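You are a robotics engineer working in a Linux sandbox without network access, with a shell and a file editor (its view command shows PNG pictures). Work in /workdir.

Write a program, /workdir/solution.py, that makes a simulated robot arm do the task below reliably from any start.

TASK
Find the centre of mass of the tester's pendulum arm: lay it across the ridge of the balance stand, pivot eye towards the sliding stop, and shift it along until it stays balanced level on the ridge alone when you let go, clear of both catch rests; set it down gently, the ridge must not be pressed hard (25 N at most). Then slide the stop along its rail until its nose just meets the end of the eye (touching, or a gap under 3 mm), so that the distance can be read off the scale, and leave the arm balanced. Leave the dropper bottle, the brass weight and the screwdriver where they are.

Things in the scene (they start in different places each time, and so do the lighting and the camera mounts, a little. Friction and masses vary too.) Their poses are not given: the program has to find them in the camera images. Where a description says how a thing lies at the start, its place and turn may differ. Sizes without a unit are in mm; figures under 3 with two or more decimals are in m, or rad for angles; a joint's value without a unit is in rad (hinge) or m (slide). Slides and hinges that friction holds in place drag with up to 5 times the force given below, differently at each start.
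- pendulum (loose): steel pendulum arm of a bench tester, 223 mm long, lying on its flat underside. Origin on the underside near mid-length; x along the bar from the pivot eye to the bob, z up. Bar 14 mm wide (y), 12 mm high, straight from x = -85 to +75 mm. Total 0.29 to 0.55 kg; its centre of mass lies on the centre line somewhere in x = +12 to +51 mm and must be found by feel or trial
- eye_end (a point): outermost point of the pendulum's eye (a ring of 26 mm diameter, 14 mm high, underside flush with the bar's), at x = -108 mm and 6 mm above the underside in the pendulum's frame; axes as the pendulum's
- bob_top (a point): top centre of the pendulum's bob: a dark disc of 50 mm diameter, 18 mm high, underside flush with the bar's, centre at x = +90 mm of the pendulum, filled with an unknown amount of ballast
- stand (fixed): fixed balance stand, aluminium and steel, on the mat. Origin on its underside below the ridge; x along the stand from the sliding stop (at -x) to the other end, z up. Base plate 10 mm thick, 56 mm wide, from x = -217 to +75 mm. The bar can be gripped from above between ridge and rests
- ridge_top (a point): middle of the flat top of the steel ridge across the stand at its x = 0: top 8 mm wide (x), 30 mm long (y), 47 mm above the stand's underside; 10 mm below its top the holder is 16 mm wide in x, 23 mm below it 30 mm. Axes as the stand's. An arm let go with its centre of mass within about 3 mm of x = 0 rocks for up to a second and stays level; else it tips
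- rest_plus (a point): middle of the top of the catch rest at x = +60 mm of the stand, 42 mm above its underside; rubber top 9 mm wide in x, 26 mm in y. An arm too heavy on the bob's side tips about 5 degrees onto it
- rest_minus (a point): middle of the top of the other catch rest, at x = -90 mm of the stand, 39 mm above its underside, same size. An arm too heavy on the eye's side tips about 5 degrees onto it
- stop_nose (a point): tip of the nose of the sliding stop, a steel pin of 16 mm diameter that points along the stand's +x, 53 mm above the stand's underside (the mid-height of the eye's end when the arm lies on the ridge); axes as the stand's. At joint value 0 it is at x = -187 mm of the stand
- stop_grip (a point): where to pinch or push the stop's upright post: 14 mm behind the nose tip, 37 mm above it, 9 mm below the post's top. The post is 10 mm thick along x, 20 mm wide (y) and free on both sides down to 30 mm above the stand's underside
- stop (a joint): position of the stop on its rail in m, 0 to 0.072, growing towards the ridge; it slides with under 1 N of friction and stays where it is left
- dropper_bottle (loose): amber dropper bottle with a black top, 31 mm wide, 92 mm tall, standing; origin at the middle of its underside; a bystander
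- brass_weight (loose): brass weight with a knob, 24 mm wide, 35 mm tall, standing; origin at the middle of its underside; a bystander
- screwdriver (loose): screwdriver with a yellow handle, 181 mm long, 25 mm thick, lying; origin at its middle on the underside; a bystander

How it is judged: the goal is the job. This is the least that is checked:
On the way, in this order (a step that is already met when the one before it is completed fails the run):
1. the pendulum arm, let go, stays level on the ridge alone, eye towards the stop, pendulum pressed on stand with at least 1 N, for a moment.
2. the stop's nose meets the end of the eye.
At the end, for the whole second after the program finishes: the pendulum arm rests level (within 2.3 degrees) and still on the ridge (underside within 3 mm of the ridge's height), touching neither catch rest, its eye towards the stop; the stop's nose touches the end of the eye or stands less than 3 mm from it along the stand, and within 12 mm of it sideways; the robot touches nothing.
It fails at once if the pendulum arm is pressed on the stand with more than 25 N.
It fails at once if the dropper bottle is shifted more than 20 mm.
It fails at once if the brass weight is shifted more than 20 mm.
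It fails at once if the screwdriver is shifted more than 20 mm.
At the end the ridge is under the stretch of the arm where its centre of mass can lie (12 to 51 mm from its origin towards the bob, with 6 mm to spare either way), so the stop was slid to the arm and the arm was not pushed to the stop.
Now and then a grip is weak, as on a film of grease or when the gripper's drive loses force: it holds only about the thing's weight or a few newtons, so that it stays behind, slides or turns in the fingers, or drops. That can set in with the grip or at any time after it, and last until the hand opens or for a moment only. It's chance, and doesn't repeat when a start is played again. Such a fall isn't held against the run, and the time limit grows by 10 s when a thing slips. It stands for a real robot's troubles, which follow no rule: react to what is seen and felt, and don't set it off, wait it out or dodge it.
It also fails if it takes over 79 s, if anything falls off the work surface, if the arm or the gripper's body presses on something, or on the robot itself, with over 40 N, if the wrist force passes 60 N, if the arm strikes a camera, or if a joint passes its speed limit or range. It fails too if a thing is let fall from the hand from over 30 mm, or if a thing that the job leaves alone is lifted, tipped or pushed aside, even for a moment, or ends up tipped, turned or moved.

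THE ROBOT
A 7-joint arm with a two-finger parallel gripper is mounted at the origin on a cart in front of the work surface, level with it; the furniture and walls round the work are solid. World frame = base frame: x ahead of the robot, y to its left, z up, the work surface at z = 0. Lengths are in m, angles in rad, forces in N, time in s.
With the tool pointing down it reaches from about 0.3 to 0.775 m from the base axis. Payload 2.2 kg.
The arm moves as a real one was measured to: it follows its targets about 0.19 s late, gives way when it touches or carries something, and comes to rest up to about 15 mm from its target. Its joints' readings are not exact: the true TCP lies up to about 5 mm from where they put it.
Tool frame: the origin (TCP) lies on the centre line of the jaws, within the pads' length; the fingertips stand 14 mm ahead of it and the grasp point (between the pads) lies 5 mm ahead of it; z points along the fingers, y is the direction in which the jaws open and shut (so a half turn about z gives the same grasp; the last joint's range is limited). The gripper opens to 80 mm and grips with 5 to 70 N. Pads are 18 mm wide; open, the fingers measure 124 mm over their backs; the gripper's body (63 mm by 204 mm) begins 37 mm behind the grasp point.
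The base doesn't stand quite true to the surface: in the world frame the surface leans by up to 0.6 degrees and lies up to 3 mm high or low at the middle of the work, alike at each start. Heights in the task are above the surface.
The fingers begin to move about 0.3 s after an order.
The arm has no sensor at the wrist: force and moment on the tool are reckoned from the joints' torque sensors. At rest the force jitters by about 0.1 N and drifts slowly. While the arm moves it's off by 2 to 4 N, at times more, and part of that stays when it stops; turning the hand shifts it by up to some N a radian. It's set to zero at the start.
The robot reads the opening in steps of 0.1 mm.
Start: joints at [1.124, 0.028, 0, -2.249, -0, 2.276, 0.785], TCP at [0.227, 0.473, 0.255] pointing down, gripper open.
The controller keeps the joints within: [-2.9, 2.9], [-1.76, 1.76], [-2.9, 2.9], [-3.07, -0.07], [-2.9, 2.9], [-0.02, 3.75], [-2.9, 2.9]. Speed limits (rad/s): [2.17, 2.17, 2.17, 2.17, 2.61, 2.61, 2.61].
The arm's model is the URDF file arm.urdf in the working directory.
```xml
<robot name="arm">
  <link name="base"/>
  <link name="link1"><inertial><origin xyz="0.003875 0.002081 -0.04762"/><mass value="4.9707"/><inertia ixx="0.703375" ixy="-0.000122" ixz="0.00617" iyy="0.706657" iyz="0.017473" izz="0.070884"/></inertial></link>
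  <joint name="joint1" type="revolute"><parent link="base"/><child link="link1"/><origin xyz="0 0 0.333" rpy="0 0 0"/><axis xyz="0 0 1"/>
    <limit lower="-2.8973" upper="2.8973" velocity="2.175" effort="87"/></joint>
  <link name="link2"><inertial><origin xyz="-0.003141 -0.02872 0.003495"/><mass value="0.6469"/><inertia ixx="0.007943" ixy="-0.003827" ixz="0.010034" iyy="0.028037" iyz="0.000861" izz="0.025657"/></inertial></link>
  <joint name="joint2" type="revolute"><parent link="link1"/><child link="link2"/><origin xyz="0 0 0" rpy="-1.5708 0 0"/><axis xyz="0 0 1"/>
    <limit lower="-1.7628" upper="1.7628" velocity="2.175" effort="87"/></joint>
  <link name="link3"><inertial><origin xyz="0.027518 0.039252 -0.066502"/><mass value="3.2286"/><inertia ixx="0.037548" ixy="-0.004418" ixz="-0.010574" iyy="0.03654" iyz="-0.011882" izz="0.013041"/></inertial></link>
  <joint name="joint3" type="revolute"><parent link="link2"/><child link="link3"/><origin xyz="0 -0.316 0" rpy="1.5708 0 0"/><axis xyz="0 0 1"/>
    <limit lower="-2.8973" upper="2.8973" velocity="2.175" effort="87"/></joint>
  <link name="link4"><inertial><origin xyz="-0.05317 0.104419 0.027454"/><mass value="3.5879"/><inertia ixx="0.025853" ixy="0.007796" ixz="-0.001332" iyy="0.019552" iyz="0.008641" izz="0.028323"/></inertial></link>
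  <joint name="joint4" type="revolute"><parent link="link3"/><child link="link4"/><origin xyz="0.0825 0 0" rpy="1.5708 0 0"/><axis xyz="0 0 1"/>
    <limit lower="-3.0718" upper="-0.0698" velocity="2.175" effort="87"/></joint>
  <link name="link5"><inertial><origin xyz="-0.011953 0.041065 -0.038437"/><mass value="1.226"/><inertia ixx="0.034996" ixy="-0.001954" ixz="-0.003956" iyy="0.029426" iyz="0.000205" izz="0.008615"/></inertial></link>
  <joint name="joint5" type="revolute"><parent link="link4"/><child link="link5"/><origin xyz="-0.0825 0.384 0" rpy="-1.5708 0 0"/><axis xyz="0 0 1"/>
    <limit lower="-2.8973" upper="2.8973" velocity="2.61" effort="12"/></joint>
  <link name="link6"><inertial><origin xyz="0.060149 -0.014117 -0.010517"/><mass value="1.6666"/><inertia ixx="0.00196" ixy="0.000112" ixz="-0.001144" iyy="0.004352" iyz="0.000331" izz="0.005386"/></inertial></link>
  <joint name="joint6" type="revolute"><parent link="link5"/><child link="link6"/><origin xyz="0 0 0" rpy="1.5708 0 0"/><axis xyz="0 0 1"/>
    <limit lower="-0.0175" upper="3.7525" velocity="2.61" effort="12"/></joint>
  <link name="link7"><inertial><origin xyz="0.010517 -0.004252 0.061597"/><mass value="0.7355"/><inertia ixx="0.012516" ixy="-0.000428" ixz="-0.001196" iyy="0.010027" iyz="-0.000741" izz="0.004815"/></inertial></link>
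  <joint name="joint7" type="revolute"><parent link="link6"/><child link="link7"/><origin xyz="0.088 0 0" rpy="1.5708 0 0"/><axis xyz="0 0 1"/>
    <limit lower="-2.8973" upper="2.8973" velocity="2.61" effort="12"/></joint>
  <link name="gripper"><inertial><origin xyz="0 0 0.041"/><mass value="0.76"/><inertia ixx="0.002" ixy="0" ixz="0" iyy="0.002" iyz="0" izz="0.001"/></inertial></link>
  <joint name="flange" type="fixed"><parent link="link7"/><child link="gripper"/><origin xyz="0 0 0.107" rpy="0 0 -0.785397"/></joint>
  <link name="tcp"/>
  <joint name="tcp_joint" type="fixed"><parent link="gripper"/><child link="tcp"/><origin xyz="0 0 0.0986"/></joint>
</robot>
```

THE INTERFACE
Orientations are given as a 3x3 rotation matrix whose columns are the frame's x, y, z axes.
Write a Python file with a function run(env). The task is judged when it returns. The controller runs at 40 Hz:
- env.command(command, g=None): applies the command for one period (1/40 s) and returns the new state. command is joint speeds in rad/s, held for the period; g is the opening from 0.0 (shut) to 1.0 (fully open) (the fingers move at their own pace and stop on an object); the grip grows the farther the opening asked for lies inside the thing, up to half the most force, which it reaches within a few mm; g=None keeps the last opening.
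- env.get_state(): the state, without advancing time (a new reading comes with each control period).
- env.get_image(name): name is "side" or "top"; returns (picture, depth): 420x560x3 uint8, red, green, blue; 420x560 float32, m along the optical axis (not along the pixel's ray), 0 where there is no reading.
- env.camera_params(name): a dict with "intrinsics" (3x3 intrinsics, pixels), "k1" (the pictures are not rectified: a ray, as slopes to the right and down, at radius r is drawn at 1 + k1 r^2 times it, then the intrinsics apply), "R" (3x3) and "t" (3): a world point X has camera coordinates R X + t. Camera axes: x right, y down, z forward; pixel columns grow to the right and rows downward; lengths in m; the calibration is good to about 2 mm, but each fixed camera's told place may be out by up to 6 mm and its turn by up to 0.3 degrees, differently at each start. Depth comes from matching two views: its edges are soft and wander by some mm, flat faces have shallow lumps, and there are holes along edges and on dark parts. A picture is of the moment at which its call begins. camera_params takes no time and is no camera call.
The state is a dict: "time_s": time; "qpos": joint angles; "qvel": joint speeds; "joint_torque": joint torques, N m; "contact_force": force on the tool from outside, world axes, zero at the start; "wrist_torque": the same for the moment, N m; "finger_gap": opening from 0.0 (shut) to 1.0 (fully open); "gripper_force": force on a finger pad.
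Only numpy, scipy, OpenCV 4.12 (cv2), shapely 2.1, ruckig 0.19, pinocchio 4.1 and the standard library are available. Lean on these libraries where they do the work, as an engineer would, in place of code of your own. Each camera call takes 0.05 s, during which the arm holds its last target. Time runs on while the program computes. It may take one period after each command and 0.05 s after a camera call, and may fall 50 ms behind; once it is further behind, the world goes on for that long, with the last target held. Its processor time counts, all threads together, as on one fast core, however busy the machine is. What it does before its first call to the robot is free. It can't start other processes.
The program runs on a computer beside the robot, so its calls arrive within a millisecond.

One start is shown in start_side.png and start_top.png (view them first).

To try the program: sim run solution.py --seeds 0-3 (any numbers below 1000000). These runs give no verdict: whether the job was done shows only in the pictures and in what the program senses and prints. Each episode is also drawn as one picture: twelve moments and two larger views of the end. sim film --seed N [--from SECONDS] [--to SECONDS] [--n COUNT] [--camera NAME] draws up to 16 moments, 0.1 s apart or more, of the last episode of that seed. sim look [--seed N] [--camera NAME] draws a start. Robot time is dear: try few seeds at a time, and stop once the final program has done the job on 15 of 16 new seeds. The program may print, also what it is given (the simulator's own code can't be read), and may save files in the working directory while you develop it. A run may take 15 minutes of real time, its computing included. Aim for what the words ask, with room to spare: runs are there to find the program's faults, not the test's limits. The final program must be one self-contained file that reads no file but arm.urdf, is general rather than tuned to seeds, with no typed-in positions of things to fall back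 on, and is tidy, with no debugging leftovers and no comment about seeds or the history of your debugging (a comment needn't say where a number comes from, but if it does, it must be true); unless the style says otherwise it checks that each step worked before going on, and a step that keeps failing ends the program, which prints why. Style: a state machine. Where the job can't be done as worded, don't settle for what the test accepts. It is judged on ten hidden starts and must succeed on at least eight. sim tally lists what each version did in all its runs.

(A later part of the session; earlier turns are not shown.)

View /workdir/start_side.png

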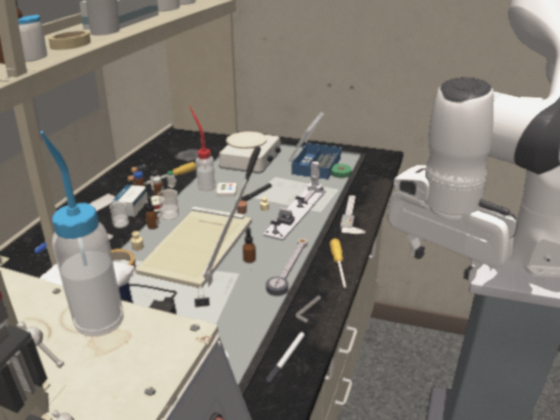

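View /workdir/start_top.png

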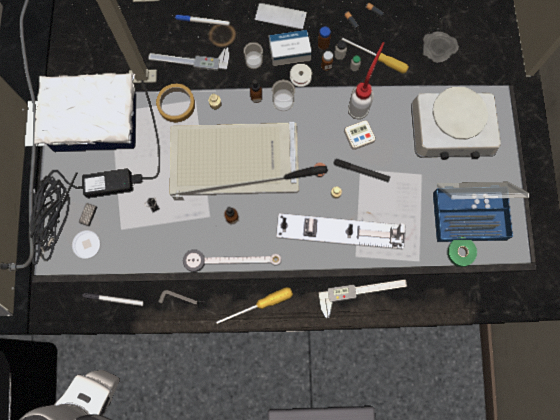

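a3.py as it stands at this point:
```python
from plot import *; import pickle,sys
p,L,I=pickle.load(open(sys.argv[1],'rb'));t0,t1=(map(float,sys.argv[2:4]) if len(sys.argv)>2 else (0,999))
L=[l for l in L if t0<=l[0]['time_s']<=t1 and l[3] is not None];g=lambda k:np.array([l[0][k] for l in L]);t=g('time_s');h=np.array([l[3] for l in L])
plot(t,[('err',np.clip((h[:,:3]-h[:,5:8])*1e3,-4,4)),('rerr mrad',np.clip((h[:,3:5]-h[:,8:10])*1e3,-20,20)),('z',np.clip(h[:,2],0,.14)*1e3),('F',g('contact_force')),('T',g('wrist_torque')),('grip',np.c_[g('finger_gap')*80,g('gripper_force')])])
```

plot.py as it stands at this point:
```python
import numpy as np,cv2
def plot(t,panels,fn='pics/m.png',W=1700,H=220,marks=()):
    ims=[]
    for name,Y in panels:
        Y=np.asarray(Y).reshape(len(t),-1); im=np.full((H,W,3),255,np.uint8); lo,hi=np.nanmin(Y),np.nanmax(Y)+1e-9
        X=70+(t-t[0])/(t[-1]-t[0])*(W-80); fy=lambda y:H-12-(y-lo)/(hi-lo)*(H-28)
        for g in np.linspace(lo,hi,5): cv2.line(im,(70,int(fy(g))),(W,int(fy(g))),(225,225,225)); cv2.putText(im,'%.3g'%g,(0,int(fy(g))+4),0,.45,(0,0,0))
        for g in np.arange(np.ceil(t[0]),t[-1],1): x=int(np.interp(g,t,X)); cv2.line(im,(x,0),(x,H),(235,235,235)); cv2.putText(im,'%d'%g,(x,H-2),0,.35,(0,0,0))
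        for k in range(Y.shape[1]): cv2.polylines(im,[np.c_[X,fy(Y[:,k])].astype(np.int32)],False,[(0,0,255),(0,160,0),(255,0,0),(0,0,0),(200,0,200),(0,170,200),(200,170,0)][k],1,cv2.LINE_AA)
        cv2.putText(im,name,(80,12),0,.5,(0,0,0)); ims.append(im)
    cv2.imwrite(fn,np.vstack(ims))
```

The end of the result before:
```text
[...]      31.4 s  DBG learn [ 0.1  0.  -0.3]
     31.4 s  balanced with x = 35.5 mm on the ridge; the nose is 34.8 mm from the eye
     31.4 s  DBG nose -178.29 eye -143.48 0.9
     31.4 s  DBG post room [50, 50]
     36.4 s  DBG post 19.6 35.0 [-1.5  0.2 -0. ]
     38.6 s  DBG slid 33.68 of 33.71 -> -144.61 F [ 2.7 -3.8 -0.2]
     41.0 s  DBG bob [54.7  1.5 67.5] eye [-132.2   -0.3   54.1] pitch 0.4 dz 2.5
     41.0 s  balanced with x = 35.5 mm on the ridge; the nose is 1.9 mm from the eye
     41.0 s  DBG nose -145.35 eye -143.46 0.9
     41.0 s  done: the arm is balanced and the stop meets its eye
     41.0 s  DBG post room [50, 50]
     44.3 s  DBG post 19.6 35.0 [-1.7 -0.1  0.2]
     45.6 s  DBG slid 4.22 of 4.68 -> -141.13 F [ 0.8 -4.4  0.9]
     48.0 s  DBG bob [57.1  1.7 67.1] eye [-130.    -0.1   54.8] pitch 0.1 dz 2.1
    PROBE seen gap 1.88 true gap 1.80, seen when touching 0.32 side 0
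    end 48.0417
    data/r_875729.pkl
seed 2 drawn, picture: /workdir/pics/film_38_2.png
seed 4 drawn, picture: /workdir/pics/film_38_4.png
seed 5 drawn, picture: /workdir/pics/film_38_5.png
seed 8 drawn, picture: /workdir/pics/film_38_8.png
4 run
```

```bash
cd /workdir; python a3.py data/r_584949.pkl 4.5 9; cp pics/m.png pics/z.png
cat > t9.py <<'E'
exec(open('solution.py').read())
import pickle,sys,itertools,glob
from plot import plot
np.set_printoptions(precision=1,suppress=True,linewidth=200)
T=stand_templates();D=[]
for f in sorted(glob.glob('data/r_*.pkl')):
    p,L,I=pickle.load(open(f,'rb'))
    class E:
        i=-1
        def camera_params(s,n): return p[n]
        def get_image(s,n): s.i+=1; return I[s.i][2:]
    e=E();c=Camera(e)
    for t,g in itertools.groupby([x[0] for x in I]):
        n=len(list(g));v=c.look(n)
        if t==0:v0=v;st=find_stand(v,T);continue
        if n<4:continue
        b,ey=find_pendulum(v)
        if not .03<st.local(b)[0]<.09:continue
        pitch=np.degrees(np.arcsin((b[2]-ey[2]-.012)/.185));side=0 if abs(pitch)<2.35 else int(np.sign(pitch))
        bx=st.local(b)[0];P=pose_from(c,b,ey,.065+np.sin(TIPPED[side])*(bx+side*.004),TIPPED[side])
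        xs=span(-.106,.112,.002);ys=span(-.002,.002,.001)
        true=P.at(xs,0,np.where(xs>.065,.018,np.where(xs<-.082,.014,.012)))[:,2]
        obs=v.patch(v.height,P,xs,ys,.013).mean(1);side_=np.mean([v.patch(v.height,P,xs,ys+d,.013).mean(1) for d in(-.016,.016)],0);bg=v0.patch(v0.height,P,xs,ys,.013).mean(1)
        D.append((f,side,pitch,obs-true,true-side_,true-bg))
pickle.dump(D,open('data/pitch.pkl','wb'))
plot(xs*100,[('err side %d'%s,np.array([d[3] for d in D if d[1]==s][:7]).T*1e3) for s in(-1,0,1)]+[('mean',np.array([np.mean([d[3] for d in D if d[1]==s],0) for s in(-1,0,1)]).T*1e3)],H=280)
k=(xs>-.078)&(xs<.056)
for d in D:print(d[0],d[1],'%.1f'%(d[2]-np.degrees(TIPPED[d[1]])),np.degrees(np.polyfit(xs[k],d[3][k],1)[0]).round(2),(d[3][(xs>.078)&(xs<.102)].mean()*1e3).round(1),np.array([d[3][(xs>a)&(xs<a+.03)].mean() for a in(-.106,-.078,-.045,-.01,.025)])*1e3)
E
python t9.py
```

View /workdir/pics/m.png

View /workdir/pics/z.png

```text
data/r_242043.pkl -1 0.6 -0.61 2.5 [-12.   -2.4  -3.6  -2.6  -4.1]
data/r_242043.pkl 1 -0.5 -0.5 2.3 [-3.  -0.6 -2.3 -3.7 -0.8]
data/r_242043.pkl 0 0.3 -0.24 2.9 [-7.4 -1.7 -3.5 -3.7 -1.8]
data/r_455121.pkl 1 0.3 3.19 1.2 [ -8.  -11.8  -3.9  -6.3  -4.1]
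data/r_455121.pkl 1 -0.0 4.52 1.1 [ -7.4 -11.8  -5.8  -7.8  -1.8]
data/r_455121.pkl 0 1.6 5.16 1.5 [-11.6 -11.9  -4.3  -4.2  -1.5]
data/r_455121.pkl 0 1.4 3.35 1.6 [-10.6 -10.4  -4.8  -5.8  -3.6]
data/r_455121.pkl 0 2.3 3.77 1.8 [-12.1 -10.4  -4.1  -4.9  -2.7]
data/r_468501.pkl 1 0.0 -6.61 1.2 [ -5.6  -0.6  -3.9 -17.9  -8.8]
data/r_468501.pkl -1 0.8 -2.0 2.4 [-11.4  -1.4  -8.7  -9.1  -6.8]
data/r_468501.pkl 0 0.7 -2.58 1.7 [-8.1  0.3 -6.1 -6.3 -5.6]
data/r_468501.pkl 0 0.4 -2.18 2.1 [-6.4 -0.6 -6.2 -9.1 -4.9]
data/r_468501.pkl 0 0.3 -3.52 2.6 [ -6.3  -1.6  -8.9 -10.6  -9.3]
data/r_549692.pkl -1 1.6 -0.34 1.8 [-14.7  -1.4  -0.4  -3.7  -0.7]
data/r_549692.pkl 1 -0.6 0.26 0.3 [-5.6 -0.6  0.4  0.6 -0. ]
data/r_549692.pkl 0 0.4 -2.0 1.6 [-7.8 -0.1  1.1 -3.4 -1.6]
data/r_549692.pkl 0 0.2 -1.15 2.0 [-7.6  0.   0.8 -2.4 -0.6]
data/r_549692.pkl -1 1.6 -1.57 2.7 [-11.3  -0.6   0.9  -4.4  -1.3]
data/r_584949.pkl -1 2.2 4.64 0.1 [-10.8 -11.6 -12.   -8.3  -3.4]
data/r_584949.pkl 0 0.2 -0.65 -0.3 [ -8.1  -6.   -5.2 -12.   -4.8]
data/r_584949.pkl 0 -0.3 0.12 -0.4 [ -5.5  -5.7  -8.5 -12.2  -4.1]
data/r_584949.pkl 0 -1.0 0.18 -0.4 [-3.9 -4.  -8.5 -8.2 -4.1]
data/r_749326.pkl 0 1.3 1.05 3.3 [-10.1  -3.6  -2.4  -1.1  -2.3]
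data/r_749326.pkl 0 0.7 1.05 3.2 [-9.1 -3.6 -2.1 -0.8 -1.8]
data/r_749326.pkl 0 0.2 0.94 1.9 [-9.4 -3.6 -0.7 -0.7 -1.9]
data/r_875729.pkl -1 1.0 2.59 2.7 [-12.7  -4.9  -6.4  -4.5  -0.2]
data/r_875729.pkl 1 -0.8 0.35 2.0 [-3.6 -3.  -6.8 -7.7 -1.9]
data/r_875729.pkl 0 0.6 2.49 2.7 [ -9.2  -3.7 -10.6  -6.5   0.1]
data/r_875729.pkl 0 0.4 1.96 3.1 [-8.6 -3.  -7.2 -5.2  0.3]
data/r_875729.pkl 0 0.1 1.77 2.6 [ -9.5  -3.8 -10.7  -9.4  -1. ]
```

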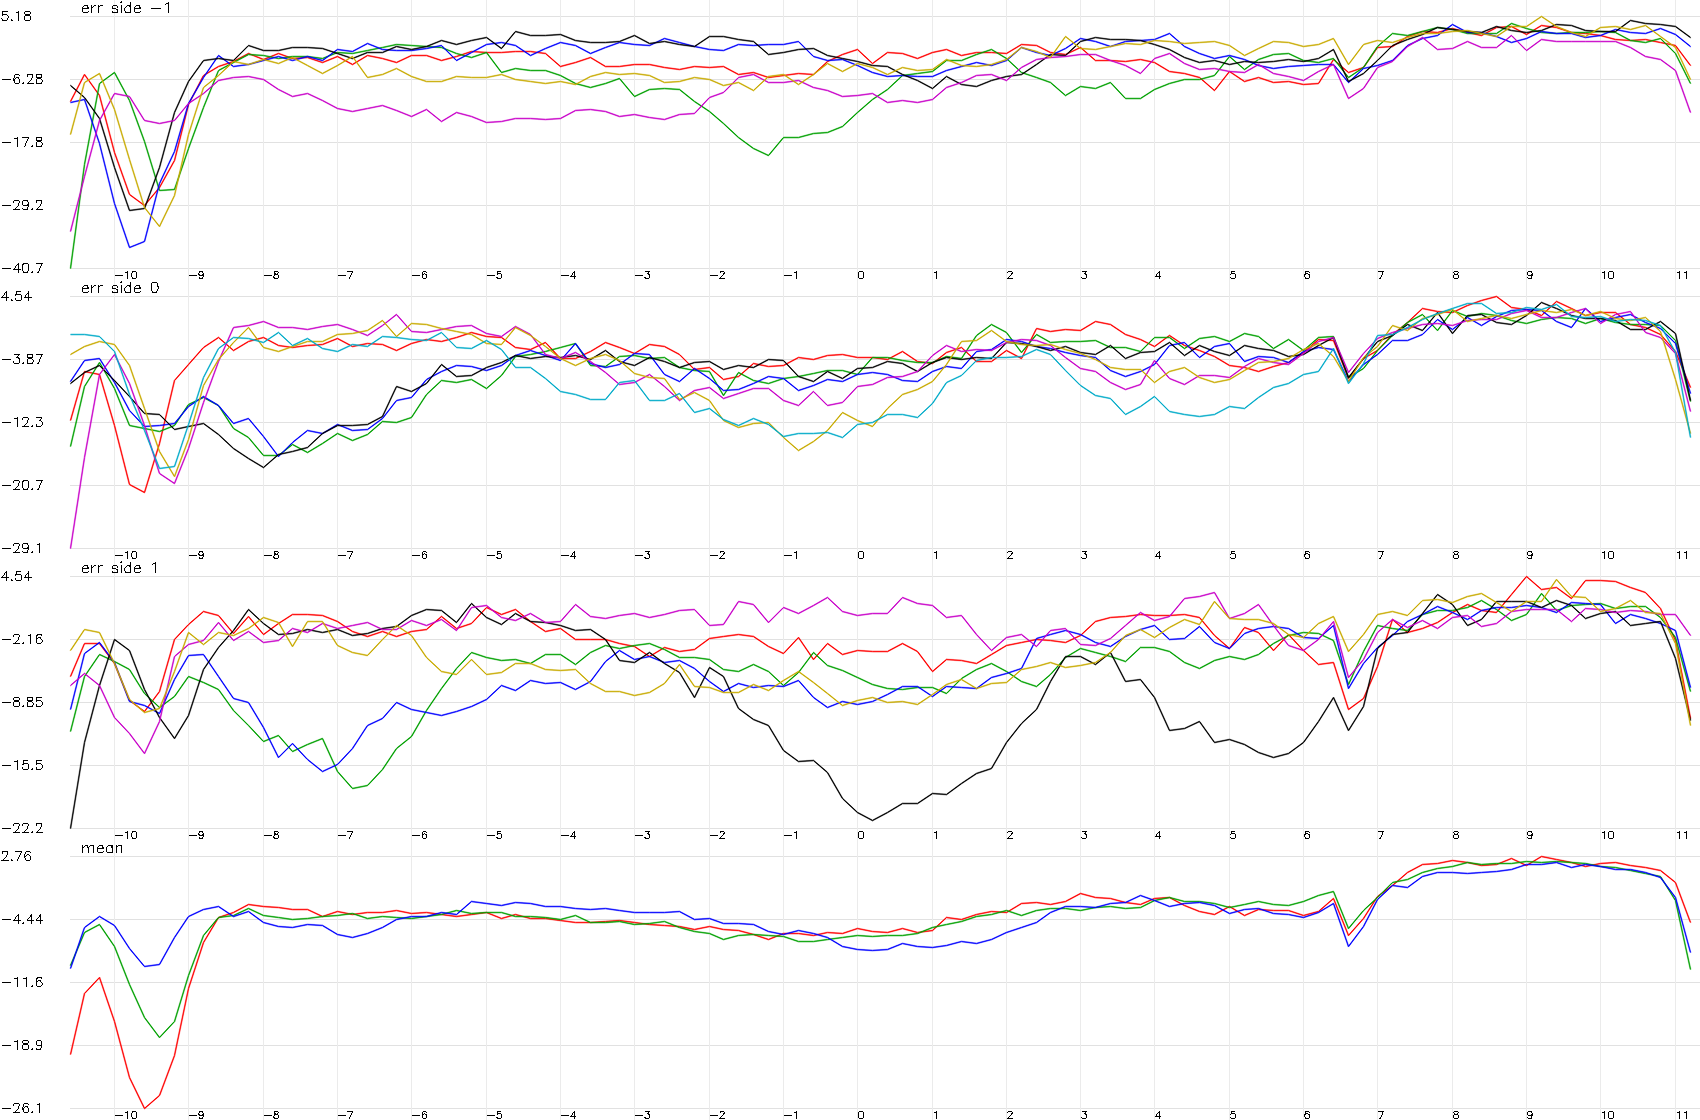

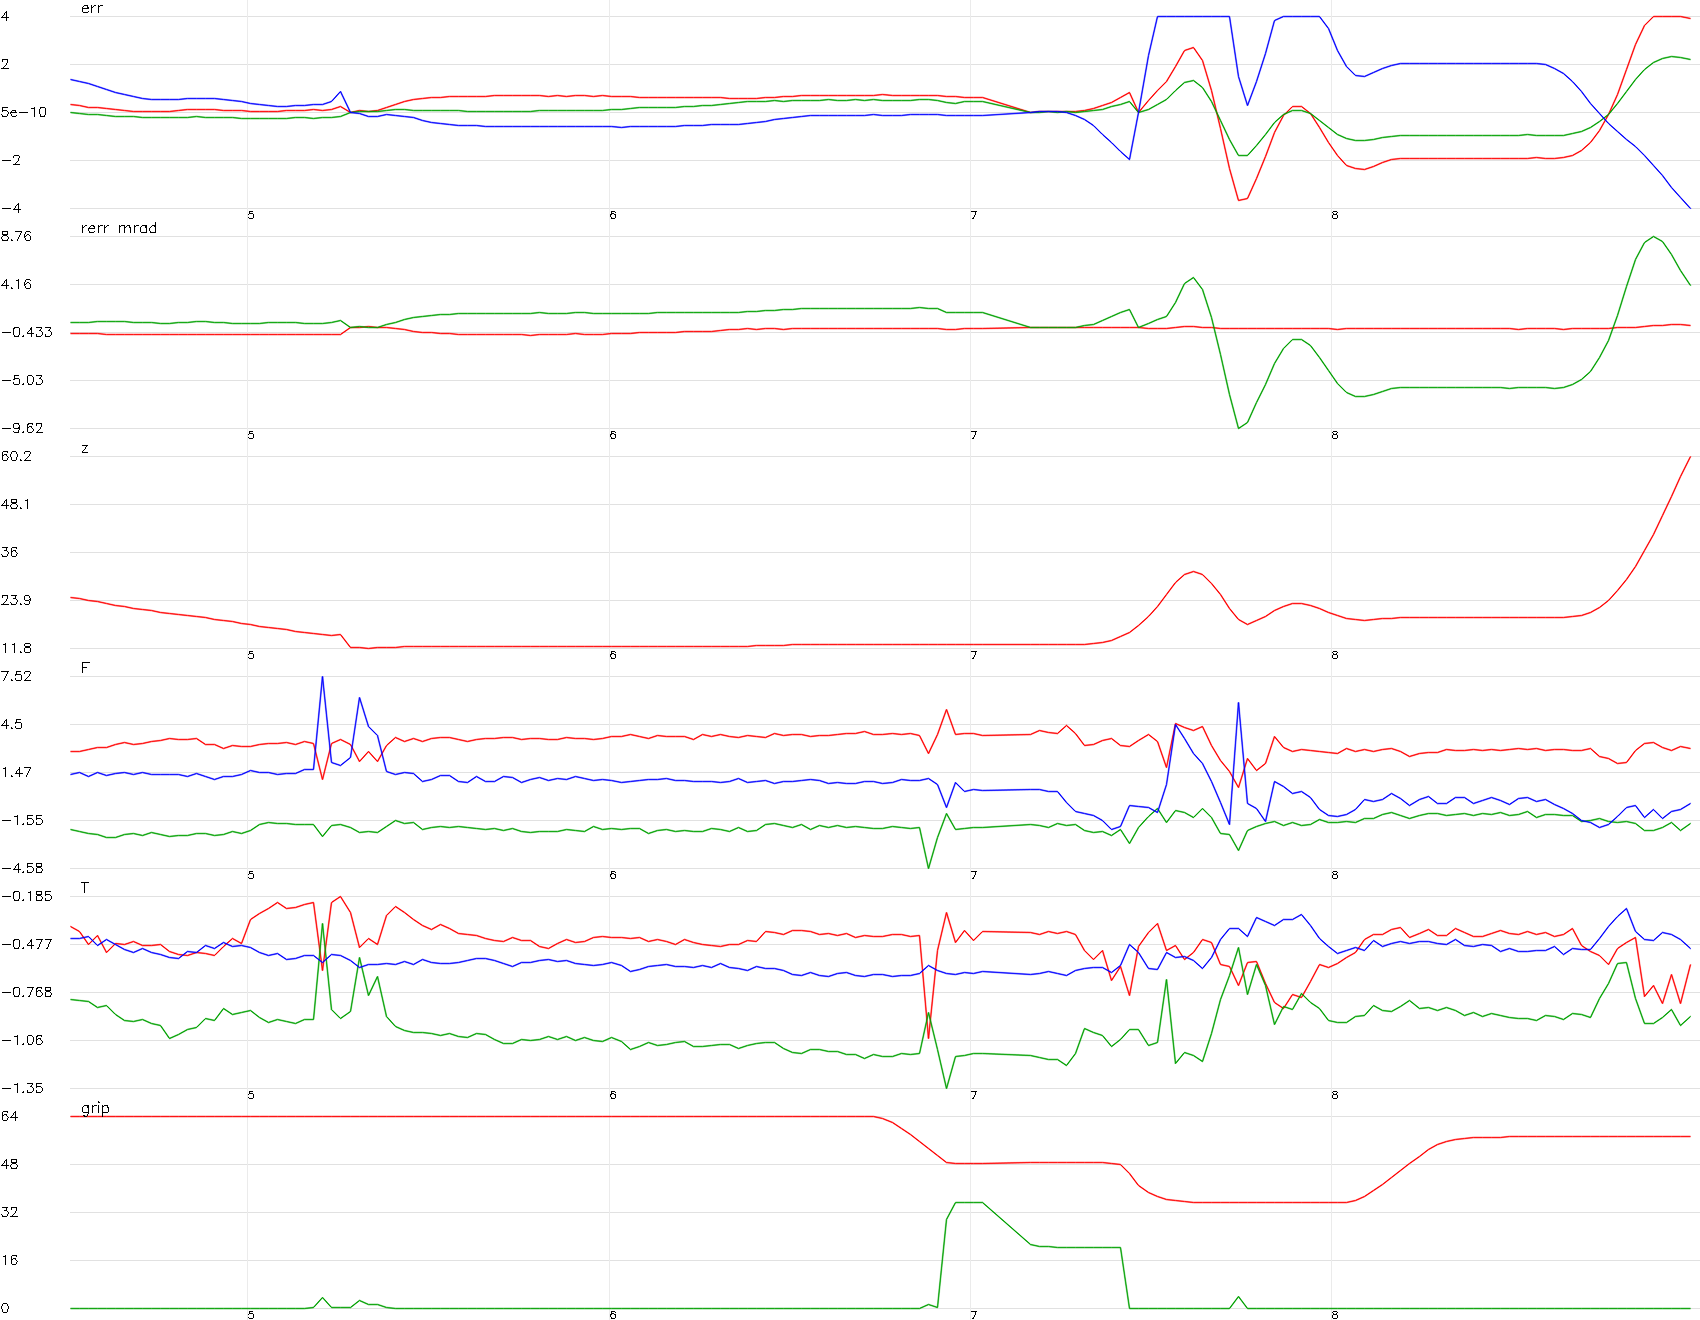

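```bash
cd /workdir; python - <<'E'
s=open('t9.py').read()
s=s.replace("obs=v.patch(v.height,P,xs,ys,.013).mean(1);","obs=cv2.blur(v.patch(v.height,P,xs,span(-.01,.01,.001),.013),(3,3)).max(1);")
open('t9.py','w').write(s)
E
python t9.py
```

View /workdir/pics/m.png

```text
data/r_242043.pkl -1 0.6 0.17 2.9 [-3.8 -1.3 -3.  -1.3 -1.6]
data/r_242043.pkl 1 -0.5 -0.13 3.0 [-0.7  0.1 -1.3 -2.   0.3]
data/r_242043.pkl 0 0.3 0.1 3.8 [-2.8 -0.7 -2.7 -1.2 -1. ]
data/r_455121.pkl 1 0.3 1.42 2.2 [-3.2 -1.9 -2.7 -3.1  1.2]
data/r_455121.pkl 1 -0.0 2.3 1.8 [-2.7 -3.5 -2.7 -2.4  1.3]
data/r_455121.pkl 0 1.6 1.96 2.5 [-5.9 -3.6 -2.2 -1.6  0.1]
data/r_455121.pkl 0 1.4 1.5 2.3 [-4.5 -2.8 -2.3 -2.2  0.2]
data/r_455121.pkl 0 2.3 1.79 2.5 [-5.6 -3.  -2.  -1.4  0.5]
data/r_468501.pkl 1 0.0 -0.87 2.1 [-3.   0.5 -0.7 -1.9 -1. ]
data/r_468501.pkl -1 0.8 -0.33 3.2 [-4.5  0.9 -2.1 -1.  -0.1]
data/r_468501.pkl 0 0.7 -0.29 2.8 [-4.1  1.3 -2.2 -1.5  0.3]
data/r_468501.pkl 0 0.4 -0.93 2.8 [-1.9  1.6 -1.  -0.  -0.5]
data/r_468501.pkl 0 0.3 -0.7 3.6 [-1.7  1.1 -1.4 -0.7 -0.7]
data/r_549692.pkl -1 1.6 0.14 3.0 [-5.6 -0.7  0.3 -1.3  0.2]
data/r_549692.pkl 1 -0.6 0.33 1.5 [-2.8  0.1  0.7  1.3  0.7]
data/r_549692.pkl 0 0.4 -1.07 2.4 [-2.6  1.   1.6 -0.6  0. ]
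data/r_549692.pkl 0 0.2 -0.33 2.6 [-2.5  0.8  1.3 -0.2  0.9]
data/r_549692.pkl -1 1.6 -0.61 3.8 [-5.1  0.1  1.4 -1.3  0.1]
data/r_584949.pkl -1 2.2 0.22 1.4 [-6.2 -2.7  0.5 -0.2 -2. ]
data/r_584949.pkl 0 0.2 0.63 0.4 [-4.4 -2.3  0.3 -1.  -0.6]
data/r_584949.pkl 0 -0.3 1.06 0.5 [-2.9 -2.7 -0.3 -0.6 -0.3]
data/r_584949.pkl 0 -1.0 0.03 0.7 [-1.  -1.5 -0.1 -0.7 -1. ]
data/r_749326.pkl 0 1.3 -0.17 3.8 [-4.8 -1.  -1.3  0.1 -2.1]
data/r_749326.pkl 0 0.7 0.01 3.9 [-3.6 -1.5 -1.1 -0.2 -1.6]
data/r_749326.pkl 0 0.2 -0.2 2.9 [-3.6 -0.7 -0.   0.6 -1.4]
data/r_875729.pkl -1 1.0 1.7 3.3 [-4.8 -2.7 -2.1 -0.5  0.5]
data/r_875729.pkl 1 -0.8 0.97 2.9 [-0.7 -1.7 -3.8 -3.1 -0. ]
data/r_875729.pkl 0 0.6 1.34 3.8 [-3.6 -1.2 -3.8 -1.9  0.9]
data/r_875729.pkl 0 0.4 1.14 3.7 [-2.8 -1.1 -2.6 -1.7  0.8]
data/r_875729.pkl 0 0.1 1.14 3.4 [-2.5 -1.5 -3.2 -2.6  0.5]
```

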